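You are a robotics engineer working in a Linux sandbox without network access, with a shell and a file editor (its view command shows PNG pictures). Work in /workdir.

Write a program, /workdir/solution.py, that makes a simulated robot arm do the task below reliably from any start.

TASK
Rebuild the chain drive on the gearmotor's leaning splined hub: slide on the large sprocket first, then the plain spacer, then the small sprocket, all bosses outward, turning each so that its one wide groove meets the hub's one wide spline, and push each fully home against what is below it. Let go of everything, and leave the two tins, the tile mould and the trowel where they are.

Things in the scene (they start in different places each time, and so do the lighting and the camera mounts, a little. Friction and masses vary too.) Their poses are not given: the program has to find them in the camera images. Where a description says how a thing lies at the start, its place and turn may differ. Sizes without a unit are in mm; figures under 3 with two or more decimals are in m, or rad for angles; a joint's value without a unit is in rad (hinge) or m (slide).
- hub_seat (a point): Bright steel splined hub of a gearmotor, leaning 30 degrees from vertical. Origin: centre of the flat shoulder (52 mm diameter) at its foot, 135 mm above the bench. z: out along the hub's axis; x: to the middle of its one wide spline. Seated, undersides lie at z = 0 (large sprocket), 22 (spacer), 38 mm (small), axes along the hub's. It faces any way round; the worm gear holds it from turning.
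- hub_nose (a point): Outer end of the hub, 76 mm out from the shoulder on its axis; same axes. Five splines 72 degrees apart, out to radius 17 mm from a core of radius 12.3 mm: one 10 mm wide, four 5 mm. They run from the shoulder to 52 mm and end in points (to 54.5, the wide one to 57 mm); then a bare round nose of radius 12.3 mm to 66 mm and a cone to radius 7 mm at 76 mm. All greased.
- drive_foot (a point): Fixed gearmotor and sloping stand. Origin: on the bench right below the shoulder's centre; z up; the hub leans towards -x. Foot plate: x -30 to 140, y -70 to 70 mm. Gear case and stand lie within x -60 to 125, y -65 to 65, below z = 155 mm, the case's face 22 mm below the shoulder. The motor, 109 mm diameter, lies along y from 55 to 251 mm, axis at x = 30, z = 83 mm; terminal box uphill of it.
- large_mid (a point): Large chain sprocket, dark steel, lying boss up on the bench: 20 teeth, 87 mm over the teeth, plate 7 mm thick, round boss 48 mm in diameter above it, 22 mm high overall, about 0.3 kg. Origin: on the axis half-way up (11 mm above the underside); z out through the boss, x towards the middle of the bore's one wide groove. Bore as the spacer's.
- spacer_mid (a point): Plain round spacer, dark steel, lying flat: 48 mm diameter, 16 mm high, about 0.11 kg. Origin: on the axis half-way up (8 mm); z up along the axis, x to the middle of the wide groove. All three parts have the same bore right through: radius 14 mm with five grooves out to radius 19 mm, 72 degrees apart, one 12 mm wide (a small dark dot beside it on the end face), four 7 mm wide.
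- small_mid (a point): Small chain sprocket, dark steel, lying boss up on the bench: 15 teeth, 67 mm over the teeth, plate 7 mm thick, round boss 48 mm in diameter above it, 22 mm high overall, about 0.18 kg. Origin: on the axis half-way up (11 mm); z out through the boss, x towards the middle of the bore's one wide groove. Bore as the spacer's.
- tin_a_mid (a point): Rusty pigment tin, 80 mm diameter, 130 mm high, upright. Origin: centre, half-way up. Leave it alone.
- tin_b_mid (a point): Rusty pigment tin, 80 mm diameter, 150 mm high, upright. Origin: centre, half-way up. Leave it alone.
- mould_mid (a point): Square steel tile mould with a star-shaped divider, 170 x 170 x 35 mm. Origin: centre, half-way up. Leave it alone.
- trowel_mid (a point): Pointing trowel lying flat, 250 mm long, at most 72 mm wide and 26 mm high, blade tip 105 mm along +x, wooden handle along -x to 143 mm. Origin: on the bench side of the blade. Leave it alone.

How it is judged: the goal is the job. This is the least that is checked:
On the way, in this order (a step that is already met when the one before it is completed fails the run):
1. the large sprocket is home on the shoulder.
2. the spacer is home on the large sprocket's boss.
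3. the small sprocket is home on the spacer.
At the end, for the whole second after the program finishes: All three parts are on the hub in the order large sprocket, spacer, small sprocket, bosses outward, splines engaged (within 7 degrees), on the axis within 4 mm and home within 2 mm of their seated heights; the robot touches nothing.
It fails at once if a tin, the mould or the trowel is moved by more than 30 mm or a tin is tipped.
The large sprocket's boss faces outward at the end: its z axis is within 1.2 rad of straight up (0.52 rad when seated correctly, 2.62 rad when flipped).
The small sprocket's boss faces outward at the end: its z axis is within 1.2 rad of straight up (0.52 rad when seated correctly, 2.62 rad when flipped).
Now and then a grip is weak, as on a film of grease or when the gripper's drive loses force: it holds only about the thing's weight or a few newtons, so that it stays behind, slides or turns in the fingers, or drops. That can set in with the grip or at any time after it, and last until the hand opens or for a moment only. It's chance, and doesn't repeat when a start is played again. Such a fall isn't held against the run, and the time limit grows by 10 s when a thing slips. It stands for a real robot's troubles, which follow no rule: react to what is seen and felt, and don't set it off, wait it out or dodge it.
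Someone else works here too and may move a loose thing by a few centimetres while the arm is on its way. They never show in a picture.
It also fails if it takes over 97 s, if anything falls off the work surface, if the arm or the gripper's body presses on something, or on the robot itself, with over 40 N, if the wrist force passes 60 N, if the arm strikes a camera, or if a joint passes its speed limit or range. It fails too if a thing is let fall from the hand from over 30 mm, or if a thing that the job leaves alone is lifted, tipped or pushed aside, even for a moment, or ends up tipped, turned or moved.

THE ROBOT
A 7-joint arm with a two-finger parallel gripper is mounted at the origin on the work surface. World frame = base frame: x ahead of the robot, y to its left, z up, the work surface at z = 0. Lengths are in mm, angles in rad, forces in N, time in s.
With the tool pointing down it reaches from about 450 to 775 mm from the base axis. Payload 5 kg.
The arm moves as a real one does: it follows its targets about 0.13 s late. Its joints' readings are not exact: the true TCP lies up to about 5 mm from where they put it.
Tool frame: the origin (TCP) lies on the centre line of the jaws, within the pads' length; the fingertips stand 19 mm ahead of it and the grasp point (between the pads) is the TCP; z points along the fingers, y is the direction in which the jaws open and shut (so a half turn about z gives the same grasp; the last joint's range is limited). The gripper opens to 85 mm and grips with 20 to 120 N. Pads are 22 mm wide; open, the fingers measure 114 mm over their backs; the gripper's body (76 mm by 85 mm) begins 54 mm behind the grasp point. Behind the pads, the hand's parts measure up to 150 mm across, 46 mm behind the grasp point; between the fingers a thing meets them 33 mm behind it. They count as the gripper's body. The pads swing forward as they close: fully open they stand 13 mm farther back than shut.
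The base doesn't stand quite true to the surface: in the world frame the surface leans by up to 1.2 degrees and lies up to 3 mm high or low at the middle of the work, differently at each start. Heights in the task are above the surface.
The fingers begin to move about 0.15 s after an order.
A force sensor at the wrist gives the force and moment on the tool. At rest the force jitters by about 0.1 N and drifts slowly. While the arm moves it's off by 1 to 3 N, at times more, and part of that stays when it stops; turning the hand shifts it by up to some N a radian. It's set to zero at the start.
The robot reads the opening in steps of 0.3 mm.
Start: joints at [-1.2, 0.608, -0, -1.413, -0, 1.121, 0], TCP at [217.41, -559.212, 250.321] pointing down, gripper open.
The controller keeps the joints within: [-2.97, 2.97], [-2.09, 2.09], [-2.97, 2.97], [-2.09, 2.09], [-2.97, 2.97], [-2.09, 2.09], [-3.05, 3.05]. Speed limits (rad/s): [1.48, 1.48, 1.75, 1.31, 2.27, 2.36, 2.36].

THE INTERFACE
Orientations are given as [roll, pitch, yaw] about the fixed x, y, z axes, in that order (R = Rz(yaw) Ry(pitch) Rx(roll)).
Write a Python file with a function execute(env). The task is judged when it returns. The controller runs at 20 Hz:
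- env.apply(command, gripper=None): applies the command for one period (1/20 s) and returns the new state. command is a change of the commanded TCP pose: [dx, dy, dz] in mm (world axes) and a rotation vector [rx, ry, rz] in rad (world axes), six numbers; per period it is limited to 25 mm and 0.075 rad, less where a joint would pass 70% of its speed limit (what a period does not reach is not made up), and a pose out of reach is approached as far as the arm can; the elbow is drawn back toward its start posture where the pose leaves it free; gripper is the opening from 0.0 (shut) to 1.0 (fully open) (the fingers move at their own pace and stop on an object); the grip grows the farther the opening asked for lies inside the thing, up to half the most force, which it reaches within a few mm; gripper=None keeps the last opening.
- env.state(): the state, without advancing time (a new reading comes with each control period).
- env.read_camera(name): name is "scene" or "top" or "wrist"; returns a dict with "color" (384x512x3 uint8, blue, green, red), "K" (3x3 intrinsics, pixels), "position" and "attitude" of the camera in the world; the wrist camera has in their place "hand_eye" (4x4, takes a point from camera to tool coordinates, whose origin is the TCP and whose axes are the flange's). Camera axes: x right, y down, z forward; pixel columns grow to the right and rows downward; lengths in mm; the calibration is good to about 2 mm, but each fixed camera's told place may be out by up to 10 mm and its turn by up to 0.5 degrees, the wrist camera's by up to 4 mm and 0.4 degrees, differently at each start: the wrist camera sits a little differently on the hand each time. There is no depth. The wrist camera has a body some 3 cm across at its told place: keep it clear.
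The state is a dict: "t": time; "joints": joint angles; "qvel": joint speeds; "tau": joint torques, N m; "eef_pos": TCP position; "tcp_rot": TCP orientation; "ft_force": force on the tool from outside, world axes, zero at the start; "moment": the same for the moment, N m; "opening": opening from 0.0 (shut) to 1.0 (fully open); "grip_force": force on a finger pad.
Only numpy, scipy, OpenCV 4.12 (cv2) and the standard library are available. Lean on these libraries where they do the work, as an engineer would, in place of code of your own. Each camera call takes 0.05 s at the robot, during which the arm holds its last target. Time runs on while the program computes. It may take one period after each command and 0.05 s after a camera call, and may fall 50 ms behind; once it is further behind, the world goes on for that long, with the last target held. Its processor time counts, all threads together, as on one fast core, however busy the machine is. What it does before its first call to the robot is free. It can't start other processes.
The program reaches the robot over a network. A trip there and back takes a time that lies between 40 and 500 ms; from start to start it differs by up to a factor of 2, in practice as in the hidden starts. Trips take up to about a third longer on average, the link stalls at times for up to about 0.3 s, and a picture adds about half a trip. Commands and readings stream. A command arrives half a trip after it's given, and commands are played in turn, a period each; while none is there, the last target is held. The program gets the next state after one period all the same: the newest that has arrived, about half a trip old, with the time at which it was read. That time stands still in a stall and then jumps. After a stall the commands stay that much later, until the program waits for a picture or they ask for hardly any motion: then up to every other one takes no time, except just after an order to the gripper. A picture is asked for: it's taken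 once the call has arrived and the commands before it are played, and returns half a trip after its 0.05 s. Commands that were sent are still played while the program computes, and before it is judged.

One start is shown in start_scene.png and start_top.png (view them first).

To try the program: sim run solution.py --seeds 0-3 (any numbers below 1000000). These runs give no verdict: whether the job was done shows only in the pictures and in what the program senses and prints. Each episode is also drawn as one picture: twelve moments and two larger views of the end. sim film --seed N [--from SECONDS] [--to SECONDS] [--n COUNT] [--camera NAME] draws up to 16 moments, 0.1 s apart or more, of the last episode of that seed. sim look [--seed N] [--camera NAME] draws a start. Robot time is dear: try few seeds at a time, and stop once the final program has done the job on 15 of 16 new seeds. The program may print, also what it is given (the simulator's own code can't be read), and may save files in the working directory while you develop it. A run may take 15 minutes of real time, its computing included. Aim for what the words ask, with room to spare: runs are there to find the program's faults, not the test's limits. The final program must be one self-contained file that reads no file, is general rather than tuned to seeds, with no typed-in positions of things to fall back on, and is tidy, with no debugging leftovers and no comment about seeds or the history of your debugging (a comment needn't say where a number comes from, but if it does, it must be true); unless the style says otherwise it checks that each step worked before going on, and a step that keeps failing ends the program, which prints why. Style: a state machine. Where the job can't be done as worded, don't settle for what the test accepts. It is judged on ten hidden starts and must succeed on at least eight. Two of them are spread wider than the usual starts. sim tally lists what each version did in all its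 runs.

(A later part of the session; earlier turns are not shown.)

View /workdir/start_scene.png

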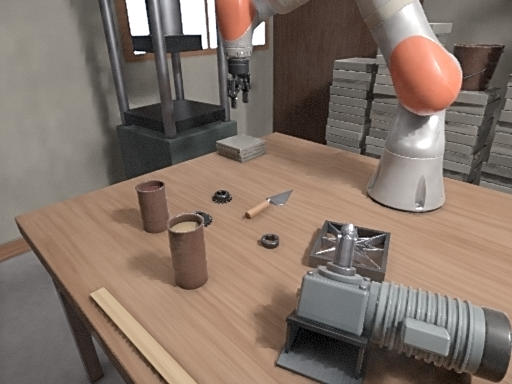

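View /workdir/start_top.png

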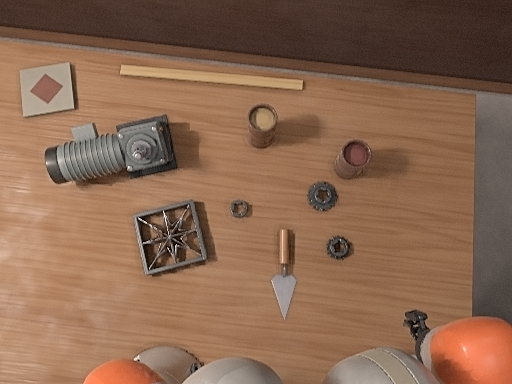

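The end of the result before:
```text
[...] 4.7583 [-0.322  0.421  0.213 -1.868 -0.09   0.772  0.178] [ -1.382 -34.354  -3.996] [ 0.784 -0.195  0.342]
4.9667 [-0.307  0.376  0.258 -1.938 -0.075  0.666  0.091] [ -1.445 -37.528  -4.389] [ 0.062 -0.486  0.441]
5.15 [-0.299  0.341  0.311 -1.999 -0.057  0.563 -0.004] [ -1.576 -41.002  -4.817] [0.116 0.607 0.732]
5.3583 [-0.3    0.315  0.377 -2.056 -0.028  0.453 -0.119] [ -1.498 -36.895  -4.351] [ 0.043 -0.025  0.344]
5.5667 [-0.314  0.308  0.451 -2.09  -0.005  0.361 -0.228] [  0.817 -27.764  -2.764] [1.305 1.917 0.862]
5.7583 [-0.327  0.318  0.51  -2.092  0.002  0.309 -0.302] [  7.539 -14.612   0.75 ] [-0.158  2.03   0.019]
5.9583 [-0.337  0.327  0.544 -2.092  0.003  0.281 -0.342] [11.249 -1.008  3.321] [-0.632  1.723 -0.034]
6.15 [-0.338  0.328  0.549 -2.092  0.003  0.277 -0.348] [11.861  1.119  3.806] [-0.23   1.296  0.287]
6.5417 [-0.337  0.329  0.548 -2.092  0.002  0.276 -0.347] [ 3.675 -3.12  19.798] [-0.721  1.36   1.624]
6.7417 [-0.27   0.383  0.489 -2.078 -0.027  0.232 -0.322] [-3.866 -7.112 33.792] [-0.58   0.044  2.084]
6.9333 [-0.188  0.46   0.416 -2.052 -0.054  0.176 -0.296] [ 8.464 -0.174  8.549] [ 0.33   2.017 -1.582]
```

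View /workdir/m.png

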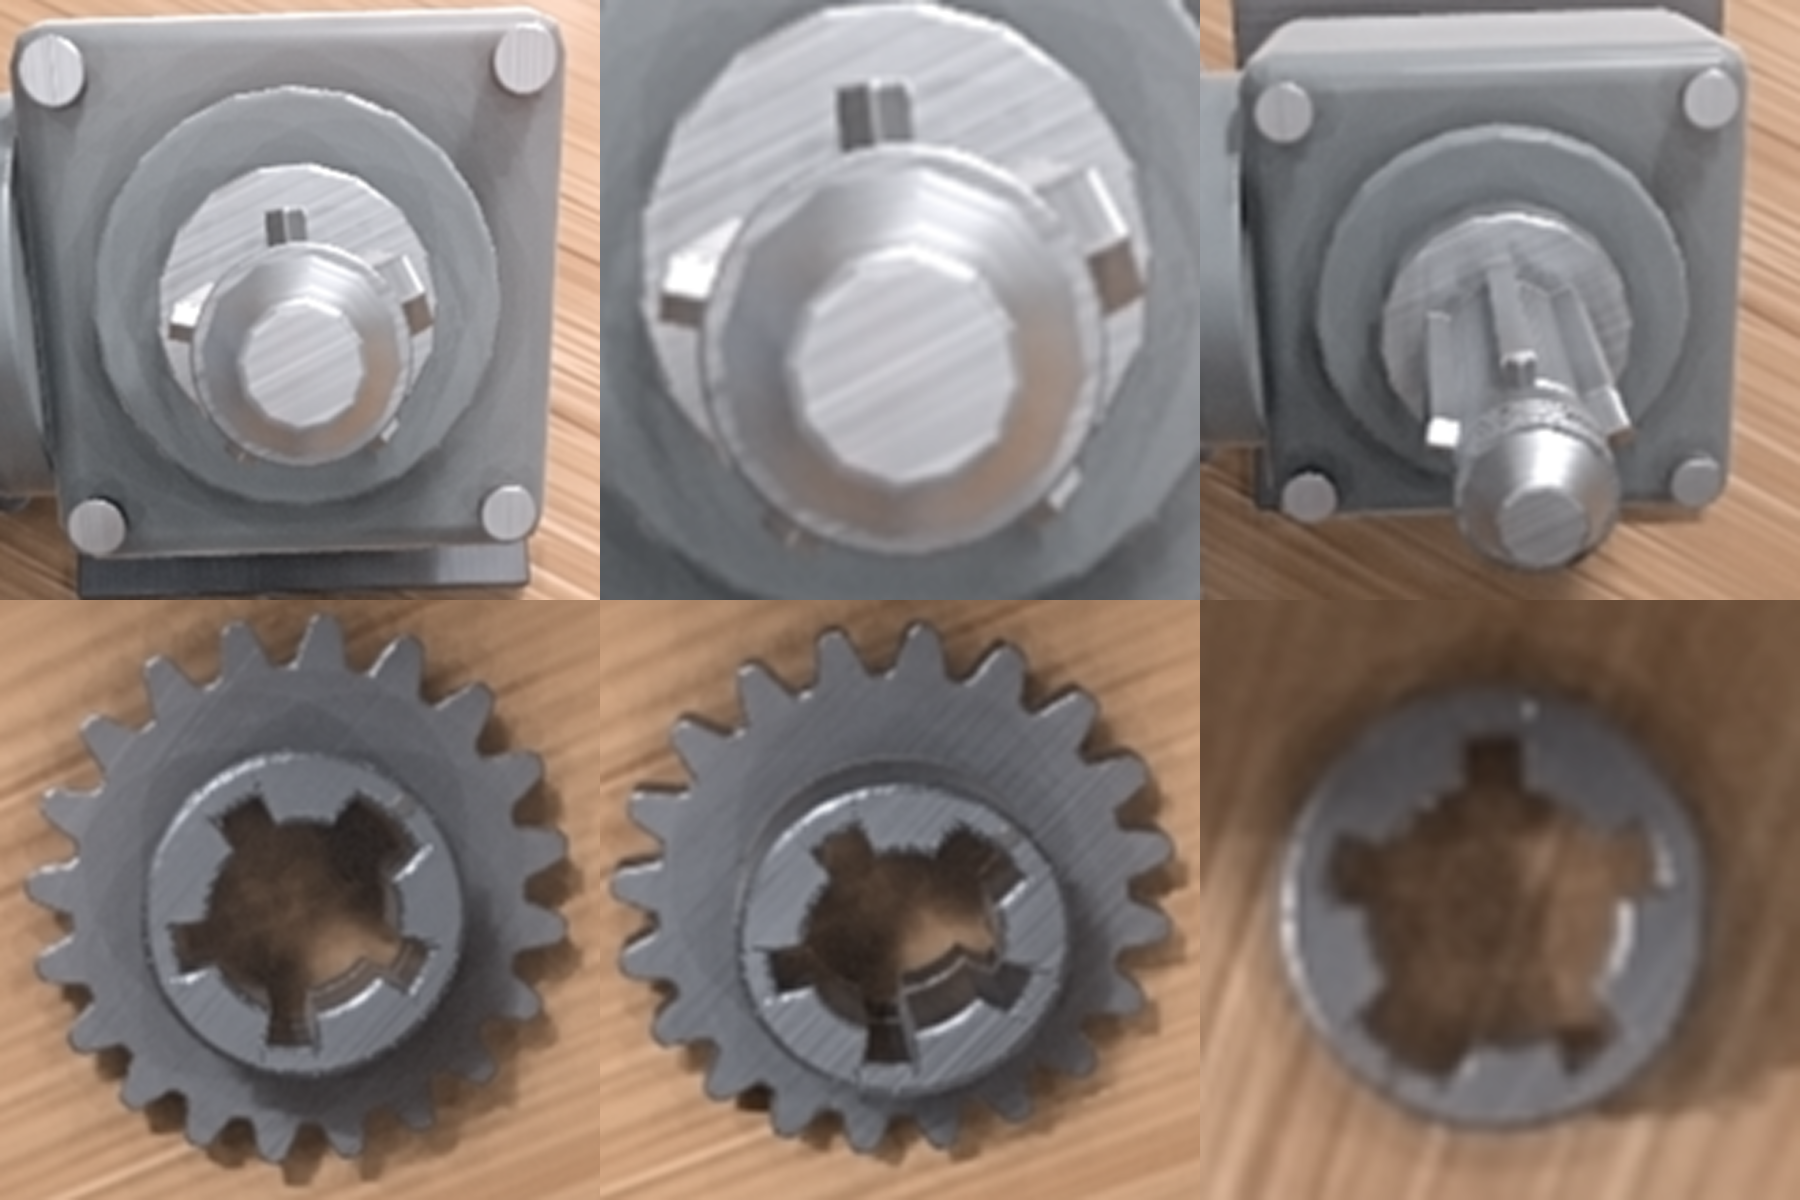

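```bash
cd /workdir; cat > a_geom.py <<'E'
"""Rebuild a chain drive: large sprocket, spacer and small sprocket onto a leaning splined hub.

The top camera gives a rough map of the bench.  Edge models fitted to wrist pictures give the
exact poses.  Just before each insertion one wrist picture shows both the held part and the hub,
so the errors of the arm and of the camera mount largely cancel.  Lengths in mm, angles in rad.
"""
from collections import namedtuple

import cv2
import numpy as np
from numpy.lib.stride_tricks import sliding_window_view
from scipy.spatial.transform import Rotation

# ---------------------------------------------------------------- the things

Part = namedtuple("Part", "name radius teeth height seat")
PARTS = (Part("large sprocket", 43.5, 20, 22.0, 0.0),
         Part("spacer", 24.0, 0, 16.0, 22.0),
         Part("small sprocket", 33.5, 15, 22.0, 38.0))
BOSS_RADIUS = 24.0
PLATE = 7.0
PITCH = 2 * np.pi / 5           # from one spline to the next
LEAN = np.pi / 6
SHOULDER_HEIGHT = 135.0
HUB_LENGTH = 76.0
SPLINE_TOP = 57.0
TIN_RADIUS = 40.0

# ---------------------------------------------------------------- poses (4x4 matrices)


def shift(x=0.0, y=0.0, z=0.0):
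    pose = np.eye(4)
    pose[:3, 3] = x, y, z
    return pose


def turn(x=0.0, y=0.0, z=0.0):
    pose = np.eye(4)
    pose[:3, :3] = cv2.Rodrigues(np.array([x, y, z], float))[0]
    return pose


def pose_of(position, attitude):
    pose = shift(*position)
    pose[:3, :3] = Rotation.from_euler("xyz", attitude).as_matrix()
    return pose


def apply(pose, points):
    return np.asarray(points, float) @ pose[:3, :3].T + pose[:3, 3]


def difference(goal, start):
    """Shift and rotation vector, in world axes, that take one pose to another."""
    spin = Rotation.from_matrix(goal[:3, :3] @ start[:3, :3].T).as_rotvec()
    return np.r_[goal[:3, 3] - start[:3, 3], spin]


def displaced(pose, change):
    """The inverse of difference()."""
    moved = turn(*change[3:]) @ pose
    moved[:3, 3] = pose[:3, 3] + change[:3]
    return moved


def wrap(angle):
    return (angle + np.pi) % (2 * np.pi) - np.pi


def yaw_of(pose):
    return np.arctan2(pose[1, 0], pose[0, 0])


def tilt_of(pose):
    return np.arccos(min(1.0, abs(pose[2, 2])))


inv = np.linalg.inv
norm = np.linalg.norm
FLIP = turn(x=np.pi)            # from a frame with z outward to a tool pointing at it


def hub_on(foot):
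    """Frame of the shoulder, with x uphill, for a pose of the drive's foot."""
    return foot @ shift(z=SHOULDER_HEIGHT) @ turn(y=-LEAN)


E
cat > m1.py <<'E'
from a_geom import *
import pickle
from scipy.optimize import least_squares
np.set_printoptions(precision=3,suppress=True,linewidth=200)
pics,log=pickle.load(open('d/p1.pkl','rb'))
def cam(i): n,c,s=pics[i]; return pose_of(s['eef_pos'],s['tcp_rot'])@c['hand_eye']
K=pics[0][1]['K']
def proj(i,P,k1=0,f=0):
    q=apply(inv(cam(i)),P); q=q[:,:2]/q[:,2:]; q=q*(1+f+k1*(q**2).sum(1))[:,None]; return q*K[0,0]+K[:2,2]
bolts={2:[(196,47),(312,44),(204,162),(311,159)],3:[(177,34),(327,30),(190,180),(324,175)],4:[(163,26),(338,21),(181,193),(331,188)],5:[(186,39),(320,35),(197,171),(317,167)],6:[(213,157),(335,153),(221,266),(330,262)],8:[(217,150),(329,147),(224,253),(325,250)]}
sg=np.array([(1,1),(1,-1),(-1,1),(-1,-1)])
H0=hub_on(shift(620,199)@turn(z=.49))
def r(x): return np.concatenate([(proj(i,apply(displaced(H0,x[:6]),np.c_[sg*x[6:8],[-18]*4]))-b).ravel() for i,b in bolts.items()])
x=least_squares(r,[0]*6+[40,40]); print(x.x,x.fun.std()); H0=displaced(H0,x.x[:6])
a=np.linspace(0,2*np.pi,40,endpoint=False); U=np.c_[np.cos(a),np.sin(a),0*a]
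def model(g,dr=0): return np.vstack([U*(g[3]+dr)+[*(s*g[:2]),g[2]] for s in sg]+[U*(g[4]+dr)+[0,0,g[5]],U*(g[6]+dr),U*(g[7]+dr)+[0,0,66],U*(g[8]+dr)+[0,0,76]])
x=np.r_[np.zeros(6),x.x[6:8],-18,5.5,38,-12,26,12.3,7,0,0]
for R in (5,4,3,2,2,1.5,1.5):
    obs={}
    for i in bolts:
        H=displaced(H0,x[:6]); p=proj(i,apply(H,model(x[6:])),*x[-2:]); n=proj(i,apply(H,model(x[6:],.1)),*x[-2:])-p; n/=norm(n,axis=1)[:,None]
        t=np.arange(-R-.5,R+.51,.125); q=(p[:,None]+n[:,None]*t[:,None]).astype(np.float32)
        v=cv2.remap(cv2.GaussianBlur(pics[i][1]['color'].astype(np.float32),(0,0),.7),q,None,cv2.INTER_CUBIC); g=norm(v[:,8:]-v[:,:-8],axis=2)
        obs[i]=(p+n*t[4:-4][g.argmax(1)][:,None],n,g.max(1)>12)
    def r(x): return np.concatenate([((proj(i,apply(displaced(H0,x[:6]),model(x[6:])),*x[-2:])-p)*n).sum(1)*w for i,(p,n,w) in obs.items()])
    s=least_squares(r,x,loss='cauchy',f_scale=.3,x_scale='jac'); x=s.x; print(x,np.median(abs(s.fun)))
H=displaced(H0,x[:6]); print(H,np.degrees(tilt_of(H)))
def ortho(i,T,r,n=700):
    g=np.linspace(-r,r,n); X,Y=np.meshgrid(g,-g); p=proj(i,apply(T,np.c_[X.ravel(),Y.ravel(),0*X.ravel()])).reshape(n,n,2).astype(np.float32)
    return cv2.remap(pics[i][1]['color'],p,None,cv2.INTER_CUBIC)
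def tri(o): return least_squares(lambda P:np.concatenate([proj(i,P[None])[0]-p for i,p in o.items()]),[540,-110,20]).x
c=tri({1:(269,101),9:(286,135),10:(302,230)}); print(c)
o=ortho(9,shift(*c)@shift(z=-15),50)
for rr in (36,43.5): cv2.circle(o,(350,350),int(rr*7),(0,255,0),1)
W=[pickle.load(open(f'd/start_{i}.pkl','rb'))['wrist']['color'] for i in range(20)]
w=cv2.resize(np.vstack([W[0][245:],W[3][245:],np.mean(W,0).astype(np.uint8)[245:]])[:,80:],None,fx=2.5,fy=2.5,interpolation=cv2.INTER_CUBIC)
m=np.zeros((w.shape[0],700,3),np.uint8); m[:700]=o
he=pics[0][1]['hand_eye']
for y in (-42.5,42.5,-49.5,49.5):
  for xx in (11,-11):
    for z in (6,-31):
        q=apply(inv(he),[xx,y,z]); p=K@q/q[2]; cv2.circle(w,(int((p[0]-80+.5)*2.5),int((p[1]-245+278+.5)*2.5)),3,(0,255,0),-1)
cv2.imwrite('m.png',np.hstack([m,w]))
E
python3 m1.py
```

View /workdir/m.png

```text
[-4.397 -3.434  2.758 -0.001  0.015  0.036 44.06  44.005] 0.5467416628114934
[  0.354   0.09    0.805   0.004  -0.005   0.001  44.112  44.029 -16.062   5.941  40.037 -15.728  25.397  12.71    6.263  -0.021  -0.01 ] 0.3044728488845242
[  0.349   0.091   0.848   0.004  -0.005   0.001  44.123  44.029 -16.036   5.933  40.045 -15.485  25.431  12.714   6.269  -0.023  -0.01 ] 0.3055802069881526
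[  0.339   0.095   0.946   0.004  -0.005   0.001  44.12   44.03  -16.005   5.935  40.034 -15.415  25.405  12.706   6.281  -0.023  -0.01 ] 0.2784446606079076
[  0.34    0.095   0.912   0.004  -0.005   0.001  44.116  44.022 -15.964   5.926  40.059 -15.506  25.421  12.707   6.281  -0.024  -0.01 ] 0.2641134184720172
[  0.342   0.101   0.855   0.004  -0.005   0.001  44.114  44.028 -16.054   5.925  40.058 -15.551  25.412  12.704   6.284  -0.023  -0.01 ] 0.2588644497938759
[  0.359   0.111   0.799   0.004  -0.005   0.001  44.109  44.02  -16.007   5.922  40.031 -15.342  25.42   12.726   6.283  -0.023  -0.01 ] 0.25592339151448584
[  0.364   0.11    0.801   0.004  -0.005   0.001  44.11   44.028 -15.981   5.92   40.049 -15.442  25.422  12.723   6.285  -0.023  -0.01 ] 0.2535400141033879
[[  0.754  -0.502  -0.424 615.967]
 [  0.434   0.865  -0.253 195.676]
 [  0.494   0.007   0.87  138.558]
 [  0.      0.      0.      1.   ]] 29.581768804974573
[ 554.84  -124.739   28.534]
```

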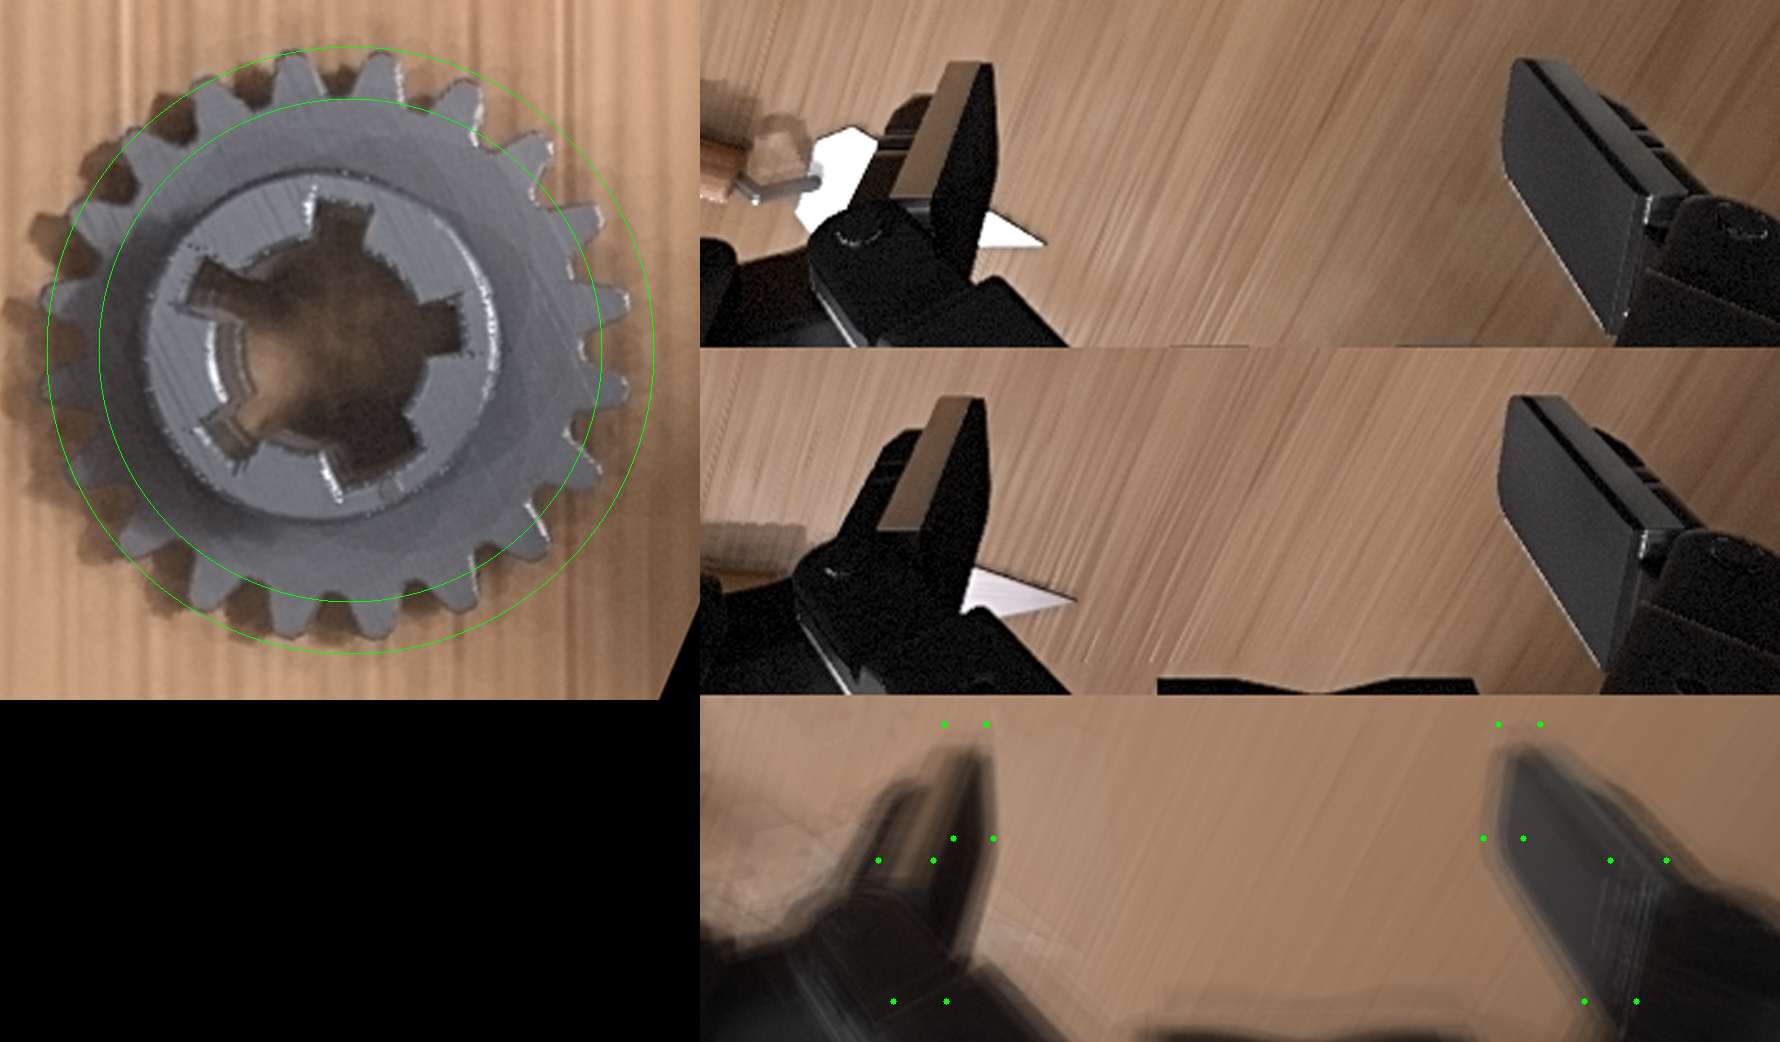

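```bash
cd /workdir; cat > b_vis.py <<'E'
from a_geom import *
# ---------------------------------------------------------------- pictures


class View:
    """One picture with the pose of its camera."""

    def __init__(self, color, intrinsics, pose, distortion=0.0):
        self.image = cv2.GaussianBlur(color.astype(np.float32), (0, 0), 0.7)
        self.intrinsics, self.pose, self.distortion = intrinsics, pose, distortion
        self.tone = 16 * np.sqrt(self.image)        # evens out edges in light and shade
        self.free = np.zeros(color.shape[:2], np.uint8)
        self.free[3:-3, 3:-3] = 1
        self.tool = None
        self._edges = None

    def project(self, points):
        local = apply(inv(self.pose), points)
        ray = local[..., :2] / np.maximum(local[..., 2:], 1.0)
        ray *= 1 + self.distortion * np.minimum((ray ** 2).sum(-1, keepdims=True), 2.0)
        return ray * np.diag(self.intrinsics)[:2] + self.intrinsics[:2, 2]

    def sees(self, pixels):
        rows, cols = self.free.shape
        col, row = np.clip(np.rint(pixels), 0, [cols - 1, rows - 1]).astype(int).T
        return self.free[row, col] > 0

    def edges(self):
        """Per pixel: saturated edge strength times cosine and sine of twice its direction."""
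        if self._edges is None:
            gx = cv2.Sobel(self.tone, cv2.CV_32F, 1, 0, scale=0.125)
            gy = cv2.Sobel(self.tone, cv2.CV_32F, 0, 1, scale=0.125)
            add = np.ones((1, 3), np.float32)
            cos, sin = cv2.transform(gx * gx - gy * gy, add), cv2.transform(2 * gx * gy, add)
            size = np.sqrt(cv2.magnitude(cos, sin)) + 1e-3
            scale = 1 / (size * (size + 5.0))
            self._edges = cos * scale * self.free, sin * scale * self.free
        return self._edges

    def colours(self):
        """Greyness (wood 0, steel 1), redness beyond the wood's, and log brightness."""
        blue, green, red = cv2.split(np.log(self.image + 6))
        warmth, pink = red - blue, red - green
        wood = warmth[::4, ::4] > 0.7 * np.percentile(warmth[::4, ::4], 80)
        share = warmth / np.median(warmth[::4, ::4][wood])
        return (np.clip(1 - share, 0, 1), pink - share * np.median(pink[::4, ::4][wood]),
                red - np.median(red[::4, ::4][wood]))


class Plan:
    """A level square of the world at some height, onto which a picture is redrawn."""

    def __init__(self, view, centre, half, height, cell):
        self.corner, self.cell = np.asarray(centre[:2]) - half, cell
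        self.size = int(2 * half / cell) + 1
        frame = inv(view.pose) @ shift(*self.corner, height)
        self.homography = view.intrinsics @ frame[:3, [0, 1, 3]] * [cell, cell, 1]

    def redraw(self, channel):
        return cv2.warpPerspective(channel, self.homography, (self.size, self.size),
                                   flags=cv2.INTER_LINEAR | cv2.WARP_INVERSE_MAP)

    def distance_from(self, point):
        steps = np.arange(self.size) * self.cell
        return np.hypot(steps + self.corner[0] - point[0],
                        steps[:, None] + self.corner[1] - point[1])

    def fill(self, picture, polygon, value):
        cv2.fillPoly(picture, [np.rint((polygon - self.corner) / self.cell).astype(np.int32)], value)

    def peak(self, picture):
        _, value, _, cell = cv2.minMaxLoc(picture)
        return value, self.corner + self.cell * np.array(cell)

    def ring_mean(self, picture, inner, outer):
        steps = np.arange(-int(outer / self.cell) - 1, int(outer / self.cell) + 2) * self.cell
        radius = np.hypot(steps, steps[:, None])
        kernel = np.clip(np.minimum(radius - inner, outer - radius) / self.cell + 0.5, 0, 1)
        return cv2.filter2D(picture, -1, (kernel / kernel.sum()).astype(np.float32))

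    def match(self, picture, polygons, yaws, margin):
        """Pose at which the polygons are bright and a margin round them is dark."""
        half = int((max(norm(p, axis=1).max() for p in polygons) + margin) / self.cell) + 1
        inside = np.zeros((2 * half + 1, 2 * half + 1), np.float32)
        for polygon in polygons:
            cv2.fillPoly(inside, [np.rint(polygon / self.cell + half).astype(np.int32)], 1)
        width = 2 * int(margin / self.cell) + 1
        around = cv2.dilate(inside, np.ones((width, width), np.uint8)) - inside
        kernel = inside / inside.sum() - around / around.sum()
        found = []
        for yaw in yaws:
            spin = cv2.getRotationMatrix2D((half, half), -np.degrees(yaw), 1)
            response = cv2.filter2D(picture, -1, cv2.warpAffine(kernel, spin, kernel.shape),
                                    borderType=cv2.BORDER_CONSTANT)
            found.append((*self.peak(response), yaw))
        score, place, yaw = max(found, key=lambda item: item[0])
        return score, shift(*place) @ turn(z=yaw)


# ---------------------------------------------------------------- rough map from above

WORK_CENTRE, WORK_HALF = (550.0, 0.0), 680.0     # a square round all that the arm can reach ahead
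REACH = (380.0, 800.0)


def rectangle(x0, x1, y0, y1):
    return np.array([(x0, y0), (x1, y0), (x1, y1), (x0, y1)], float)


def placed(pose, polygon):
    return polygon @ pose[:2, :2].T + pose[:2, 3]


def find_shape(view, channel, polygons, height, cell, margin, skip=()):
    """Search the whole bench for an outline, then its best place again at twice the detail."""
    centre, half, yaws = WORK_CENTRE, WORK_HALF, np.radians(np.arange(0, 360, 10))
    for size in (cell, cell / 2):
        plan = Plan(view, centre, half, height, size)
        picture = plan.redraw(cv2.GaussianBlur(channel, (0, 0), size / 7))
        for polygon in skip:
            plan.fill(picture, polygon, 0)
        picture[plan.distance_from((0, 0)) < 200] = 0
        score, pose = plan.match(picture, polygons, yaws, margin)
        centre, half = pose[:2, 3], max(norm(p, axis=1).max() for p in polygons) + 2 * margin
        yaws = yaw_of(pose) + np.radians(np.arange(-7.5, 8, 1.5))
    return score, pose


def find_fixtures(view):
    """Pose of the drive's foot, or None, and (outline, height) of drive, mould and trowel."""
    grey, _, light = view.colours()
    score, foot = find_shape(view, grey, [rectangle(-22, 82, 60, 248), rectangle(-36, 108, -66, 64),
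                                          rectangle(80, 122, 112, 168)], 83, 10, 25)
    if score < 0.45:
        return None, []
    obstacles = [(placed(foot, rectangle(-60, 140, -70, 70)), 155),
                 (placed(foot, rectangle(-27, 125, 55, 253)), 155),
                 (placed(foot, rectangle(-55, 15, -35, 35)), 205)]
    walls = [placed(turn(z=k * np.pi / 2), rectangle(77, 84, -84, 84)) for k in range(4)]
    score, mould = find_shape(view, grey, walls, 30, 6, 14, [o for o, _ in obstacles])
    if score > 0.12:
        obstacles.append((placed(mould, rectangle(-86, 86, -86, 86)), 35))
    blade = np.array([(100, 0), (12, 32), (0, 14), (0, -14), (12, -32)], float)
    score, trowel = find_shape(view, grey * np.clip(2 + 2 * light, 0, 1), [blade], 3, 6, 14,
                               [o for o, _ in obstacles])
    if score > 0.3:
        obstacles += [(placed(trowel, blade * (1.05, 1.12)), 6),
                      (placed(trowel, rectangle(-145, 10, -15, 15)), 26)]
    return foot, obstacles


def find_tins(view):
    """Centre and height of both tins: a dark rusty rim round red or ochre pigment."""
    grey, redness, light = view.colours()
    tins = []
    for height, sign in ((150, 1), (130, -1)):
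        plan = Plan(view, WORK_CENTRE, WORK_HALF, height - 10, 3.0)
        red = np.clip(plan.redraw(redness), -0.06, 0.15)
        score = sign * (plan.ring_mean(red, -3, 28) - plan.ring_mean(red, *((42, 54), (32, 44))[sign < 0]))
        score *= np.clip(-3 * plan.ring_mean(plan.redraw(light), 30, 40), 0, 1)
        score *= np.clip(2 - 4 * plan.ring_mean(plan.redraw(grey), -3, 40), 0, 1)
        for centre, _ in tins:
            score[plan.distance_from(centre) < 2 * TIN_RADIUS] = 0
        value, centre = plan.peak(score)
        if value > 0.02:
            _, pose = search(view, TIN_RIM, [shift(*centre, height)], 5)
            tins.append((pose[:2, 3], height))
    return tins


def tin_outline(centre):
    angles = np.linspace(0, 2 * np.pi, 24, endpoint=False)
    return centre + (TIN_RADIUS + 1) * np.c_[np.cos(angles), np.sin(angles)]


def ring_scores(view, plan, parts):
    """For each part, how much each place of the plan looks like a dark ring of its size."""
    grey, _, light = view.colours()
    steel = plan.redraw(np.minimum(1.5 * grey, 0.75) + 0.5 * np.clip(-light, 0, 0.8))
    bore = plan.ring_mean(steel, -3, 10)
    scores = []
    for part in parts:
        boss = plan.ring_mean(steel, 16, 23)
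        body = boss if not part.teeth else np.minimum(
            boss, 1.1 * plan.ring_mean(steel, part.radius - 12, part.radius - 4))
        around = plan.ring_mean(steel, part.radius + 2, part.radius + 10)
        scores.append(body - around + 0.3 * np.minimum(boss - bore - 0.3, 0))
    return scores


def find_parts(view, parts, obstacles):
    """Likely places of the first of the parts on the bench, best first."""
    plan = Plan(view, WORK_CENTRE, WORK_HALF, 12, 2.5)
    parts_by_size = sorted(parts, key=lambda part: -part.radius)
    radius = plan.distance_from((0, 0))
    allowed = ((radius > REACH[0]) & (radius < REACH[1])).astype(np.float32)
    for outline, height in obstacles:
        if height > 30:
            plan.fill(allowed, outline, 0.3)
    for part, score in zip(parts_by_size, ring_scores(view, plan, parts_by_size)):
        if part is parts[0]:
            break
        allowed[plan.distance_from(plan.peak(score * allowed)[1]) < part.radius + 10] *= 0.3
    places = []
    for _ in range(3):
        value, place = plan.peak(score * allowed)
        allowed[plan.distance_from(place) < 45] = 0
        if value > 0.1:
            places.append(place)
    return places


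# ---------------------------------------------------------------- edge models

Model = namedtuple("Model", "points tangents screens")   # screens: (radius, top) of opaque cylinders


def line(start, end, spacing=1.0):
    start, end = np.array(start, float), np.array(end, float)
    count = max(1, round(norm(end - start) / spacing))
    points = start + np.outer((np.arange(count) + 0.5) / count, end - start)
    return points, np.tile((end - start) / norm(end - start), (count, 1))


def arc(radius, z, spacing, start=0.0, end=2 * np.pi, centre=(0, 0)):
    count = max(1, round(radius * (end - start) / spacing))
    angle = start + (end - start) * (np.arange(count) + 0.5) / count
    cos, sin, zero = np.cos(angle), np.sin(angle), np.zeros(count)
    return radius * np.c_[cos, sin, zero] + (*centre, z), np.c_[-sin, cos, zero]


def spun(edges, angle):
    spin = turn(z=angle)
    return [(apply(spin, points), apply(spin, tangents)) for points, tangents in edges]


def model_of(edges, screens=()):
    return Model(np.vstack([e[0] for e in edges]), np.vstack([e[1] for e in edges]), screens)


def bore_edges(z):
    halves = [6.0, 3.5, 3.5, 3.5, 3.5, 6.0]
    edges = []
    for k, (half, following) in enumerate(zip(halves, halves[1:])):
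        root, tip = np.sqrt(14 ** 2 - half ** 2), np.sqrt(19 ** 2 - half ** 2)
        edges += spun([line((root, side, z), (tip, side, z), 0.8) for side in (-half, half)]
                      + [arc(19, z, 1.5, -np.arcsin(half / 19), np.arcsin(half / 19)),
                         arc(14, z, 1.5, np.arcsin(half / 14), PITCH - np.arcsin(following / 14))],
                      k * PITCH)
    return edges


def part_model(part):
    """Origin in the middle of the underside, x towards the wide groove."""
    edges = bore_edges(part.height) + [arc(BOSS_RADIUS, part.height - 0.5, 2.0)]
    for k in range(part.teeth):
        root, tip = part.radius - 7.0, part.radius - 0.3
        edges += spun([line((root, s * 3.6, PLATE), (tip - 0.5, s * 1.5, PLATE), 2.2) for s in (-1, 1)]
                      + [line((tip, -1, PLATE), (tip, 1, PLATE), 2.0)], 2 * np.pi * k / part.teeth)
    return model_of(edges, [(BOSS_RADIUS + 1, part.height - 1)])


def spline_edges(half):
    top = 52 + half
    return ([line((13.6, side, 52), (16.7, side, 52), 0.4) for side in (-half, half)]
            + [line((17, 0, top), (16.7, side, 52), 0.7) for side in (-half, half)]
            + [line((13.6, 0, top), (16.7, 0, top), 0.7)])


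def hub_model(mounted):
    """The round edges of the hub and the gear case's face that the mounted parts leave in sight."""
    edges = [arc(5.9, -16, 1.2, centre=(x, y)) for x in (-44, 44) for y in (-44, 44)]
    edges += [arc(12.5, 66, 1.3), arc(6.3, HUB_LENGTH, 1.3)]
    screens = [(12.5, 66), (18, 54)] + [(8, 75)]
    if not mounted:
        edges += [arc(40, -15.5, 4.0), arc(25.4, 0, 3.0)]
    for part in mounted:
        screens += [(part.radius + 1, part.seat + PLATE), (BOSS_RADIUS + 1, part.seat + part.height)]
    return model_of(edges, screens)


PART_MODELS = {part: part_model(part) for part in PARTS}
BORE_MODELS = {part: model_of(bore_edges(part.height)) for part in PARTS}
HUB_MODELS = [hub_model(PARTS[:count]) for count in range(len(PARTS) + 1)]
NARROW_SPLINE, WIDE_SPLINE = (model_of(spline_edges(half), [(12.6, 66)]) for half in (2.5, 5.0))
TIN_RIM = model_of([arc(TIN_RADIUS + 1, 0, 4.0)])


def in_sight(view, model, pose):
    """The model's visible points, their pixels, and the edges' normals in the picture."""
    points, tangents = model.points, model.tangents
    eye = apply(inv(pose), view.pose[:3, 3])
    slope = (eye[:2] - points[:, :2]) / (eye[2] - points[:, 2:])
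    nearest = -(points[:, :2] * slope).sum(1) / ((slope ** 2).sum(1) + 1e-9)
    pixels = view.project(apply(pose, points))
    seen = view.sees(pixels)
    for radius, top in model.screens:
        rise = top - points[:, 2]
        passing = points[:, :2] + slope * np.clip(nearest, 0, np.maximum(rise, 0))[:, None]
        seen &= (rise < 0.1) | (norm(passing, axis=1) > radius)
    along = view.project(apply(pose, points[seen] + 0.1 * tangents[seen])) - pixels[seen]
    along /= norm(along, axis=1, keepdims=True) + 1e-9
    return points[seen], pixels[seen], along[:, ::-1] * (1, -1)


def doubled(normals):
    return normals[:, 0] ** 2 - normals[:, 1] ** 2, 2 * normals[:, 0] * normals[:, 1]


def agreement(view, model, pose):
    """How well the picture's edges follow the model's: about 0 by chance, at most 1."""
    _, pixels, normals = in_sight(view, model, pose)
    if len(pixels) < 8:
        return 0.0
    where = pixels[None].astype(np.float32)
    return float(sum(cv2.remap(channel, where, None, cv2.INTER_LINEAR)[0] @ weight
                     for channel, weight in zip(view.edges(), doubled(normals))) / len(pixels))


def search(view, model, poses, reach):
    """Best of the poses, each slid within its own xy plane by up to `reach` pixels."""
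    size = 2 * reach + 1
    windows = [sliding_window_view(np.pad(channel, reach), (size, size)) for channel in view.edges()]
    best = (-1.0, poses[0])
    for pose in poses:
        _, pixels, normals = in_sight(view, model, pose)
        if len(pixels) < 0.2 * len(model.points):
            continue
        col, row = np.rint(pixels).astype(int).T
        total = sum(np.tensordot(weight.astype(np.float32), window[row, col], 1)
                    for window, weight in zip(windows, doubled(normals)))
        _, score, _, cell = cv2.minMaxLoc(total / len(pixels))
        if score > best[0]:
            origin, *axes = view.project(apply(pose, [(0, 0, 0), (1, 0, 0), (0, 1, 0)]))
            slide = np.linalg.solve((axes - origin).T, np.array(cell) - reach)
            best = (score, pose @ shift(*slide))
    return best


def nearest_edges(view, pixels, normals, reach):
    """Distance along each normal to the most telling edge nearby, and a weight for it."""
    steps = np.arange(-reach - 0.75, reach + 0.8, 0.25)
    where = (pixels[:, None] + normals[:, None] * steps[:, None]).astype(np.float32)
    profile = cv2.remap(view.tone, where, None, cv2.INTER_CUBIC, borderMode=cv2.BORDER_REPLICATE)
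    slope = norm(profile[:, 4:] - profile[:, :-4], axis=2)
    before, middle, after, steps = slope[:, :-2], slope[:, 1:-1], slope[:, 2:], steps[3:-3]
    strength = middle / (middle + 8) * ((middle >= before) & (middle >= after))
    pick = np.arange(len(pixels)), (strength * np.exp(-0.7 * (steps / reach) ** 2)).argmax(1)
    fine = (after[pick] - before[pick]) / (2 * abs(2 * middle[pick] - before[pick] - after[pick]) + 1e-6)
    return steps[pick[1]] + 0.25 * np.clip(fine, -1, 1), strength[pick]


def fit(views, model, pose, spread, reaches=(3, 2, 2, 1.5, 1.5)):
    """Pull the model onto the pictures' edges.  `spread` is how far the pose may be out,
    along and about its own three axes."""
    stiffness = np.diag(1 / np.square(spread))
    total = np.zeros(6)
    for reach in reaches:
        rows, errors, weights = [], [], []
        for view in views:
            points, pixels, normals = in_sight(view, model, pose)
            if len(points) < 8:
                continue
            error, weight = nearest_edges(view, pixels, normals, reach)
            nudges = [*np.eye(3), *(np.cross(axis, points) for axis in np.eye(3))]
            moved = view.project(apply(pose, np.array([points + 1e-3 * n for n in nudges])))
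            rows.append(1e3 * ((moved - pixels) * normals).sum(2).T)
            errors.append(error)
            weights.append(weight)
        if not rows:
            break
        jacobian, error, weight = np.vstack(rows), np.concatenate(errors), np.concatenate(weights)
        change = np.zeros(6)
        for _ in range(4):
            robust = weight / (1 + ((error - jacobian @ change) / (0.3 * reach)) ** 2)
            change = np.linalg.solve(jacobian.T * robust @ jacobian + stiffness,
                                     jacobian.T @ (robust * error) - stiffness @ total)
        total += change
        pose = pose @ shift(*change[:3]) @ turn(*change[3:])
    return pose


E
cat > t_top.py <<'E'
from b_vis import *
import pickle,time,sys
cv2.setNumThreads(1)
ims=[]
for i in range(20):
    c=pickle.load(open(f'd/start_{i}.pkl','rb'))['top']; t=time.process_time()
    v=View(c['color'],c['K'],pose_of(c['position'],c['attitude']))
    foot,ob=find_fixtures(v); t1=time.process_time(); tins=find_tins(v); ob+=[(tin_outline(a),h) for a,h in tins]; t2=time.process_time()
    pl=[find_parts(v,PARTS[k:],ob) for k in range(3)]; t3=time.process_time()
    pl=[find_parts(v,(p,*[q for q in PARTS if q is not p]),ob) for p in PARTS]
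    print(i,foot[:2,3].round(),round(yaw_of(foot),2),round(yaw_of(foot)-np.arctan2(foot[1,3],foot[0,3]),2),len(tins),[p[0].round() for p in pl],[round(min(norm(p[0]-a) for a,h in tins)) for p in pl],np.round([t1-t,t2-t1,(t3-t2)/3],2))
    im=c['color'].copy()
    for o,h in ob: cv2.polylines(im,[v.project(np.c_[o,[h if h<155 else 83]*len(o)]).round().astype(np.int32)],True,(0,255,0),1)
    for p,col,P in zip(pl,[(255,0,0),(255,255,255),(0,255,255)],PARTS): cv2.circle(im,tuple(v.project([*p[0],12]).round().astype(int)),int(P.radius/2.8)+3,col,1)
    cv2.circle(im,tuple(v.project(apply(hub_on(foot),[0,0,76])).round().astype(int)),2,(0,0,255),-1)
    ims.append(im[70:360,:420])
cv2.imwrite('m.png',np.vstack([np.hstack(ims[i:i+4]) for i in range(0,20,4)]))
E
OPENBLAS_NUM_THREADS=1 python3 t_top.py
```

View /workdir/m.png

```text
0 [634.  64.] -0.08 -0.18 2 [array([ 460., -145.]), array([ 502., -260.]), array([ 530., -438.])] [266, 151, 113] [0.42 0.07 0.08]
1 [599. 199.] 0.42 0.1 2 [array([ 540., -118.]), array([ 518., -400.]), array([ 672., -172.])] [240, 88, 130] [0.41 0.07 0.07]
2 [604.  69.] -0.03 -0.14 2 [array([ 538., -388.]), array([ 668., -180.]), array([ 420., -272.])] [111, 159, 267] [0.41 0.07 0.07]
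3 [574.  54.] 0.24 0.15 2 [array([ 500., -290.]), array([530., -92.]), array([ 545., -180.])] [194, 241, 226] [0.41 0.07 0.07]
4 [644. 104.] -0.05 -0.21 2 [array([ 595., -280.]), array([ 528., -445.]), array([565., -62.])] [114, 114, 183] [0.4  0.07 0.07]
5 [  59. -651.] 0.0 1.48 2 [array([ 582., -252.]), array([ 382., -242.]), array([ 462., -180.])] [159, 289, 277] [0.41 0.07 0.08]
6 [609.  89.] 0.15 0.0 2 [array([ 540., -280.]), array([ 440., -502.]), array([545., -52.])] [125, 202, 247] [0.42 0.07 0.08]
7 [619. 169.] 0.03 -0.24 2 [array([ 282., -325.]), array([ 598., -282.]), array([ 458., -185.])] [344, 132, 277] [0.42 0.08 0.08]
8 [594. 194.] 0.35 0.03 2 [array([ 610., -160.]), array([ 452., -238.]), array([ 478., -358.])] [164, 198, 121] [0.43 0.08 0.08]
9 [649.  69.] 0.32 0.22 2 [array([ 570., -248.]), array([ 678., -175.]), array([ 402., -288.])] [165, 132, 265] [0.43 0.07 0.08]
10 [654.  69.] 0.0 -0.1 2 [array([ 412., -345.]), array([ 465., -190.]), array([ 542., -275.])] [215, 252, 137] [0.42 0.07 0.08]
11 [564.  99.] -0.05 -0.23 2 [array([ 445., -212.]), array([ 520., -150.]), array([ 515., -468.])] [192, 212, 126] [0.41 0.07 0.07]
12 [589. 219.] 0.0 -0.36 2 [array([ 412., -305.]), array([ 672., -218.]), array([ 462., -142.])] [217, 95, 258] [0.41 0.07 0.08]
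Traceback (most recent call last):
  File "/workdir/t_top.py", line 11, in <module>
    print(i,foot[:2,3].round(),round(yaw_of(foot),2),round(yaw_of(foot)-np.arctan2(foot[1,3],foot[0,3]),2),len(tins),[p[0].round() for p in pl],[round(min(norm(p[0]-a) for a,h in tins)) for p in pl],np.round([t1-t,t2-t1,(t3-t2)/3],2))
            ~~~~^^^^^^
TypeError: 'NoneType' object is not subscriptable
```

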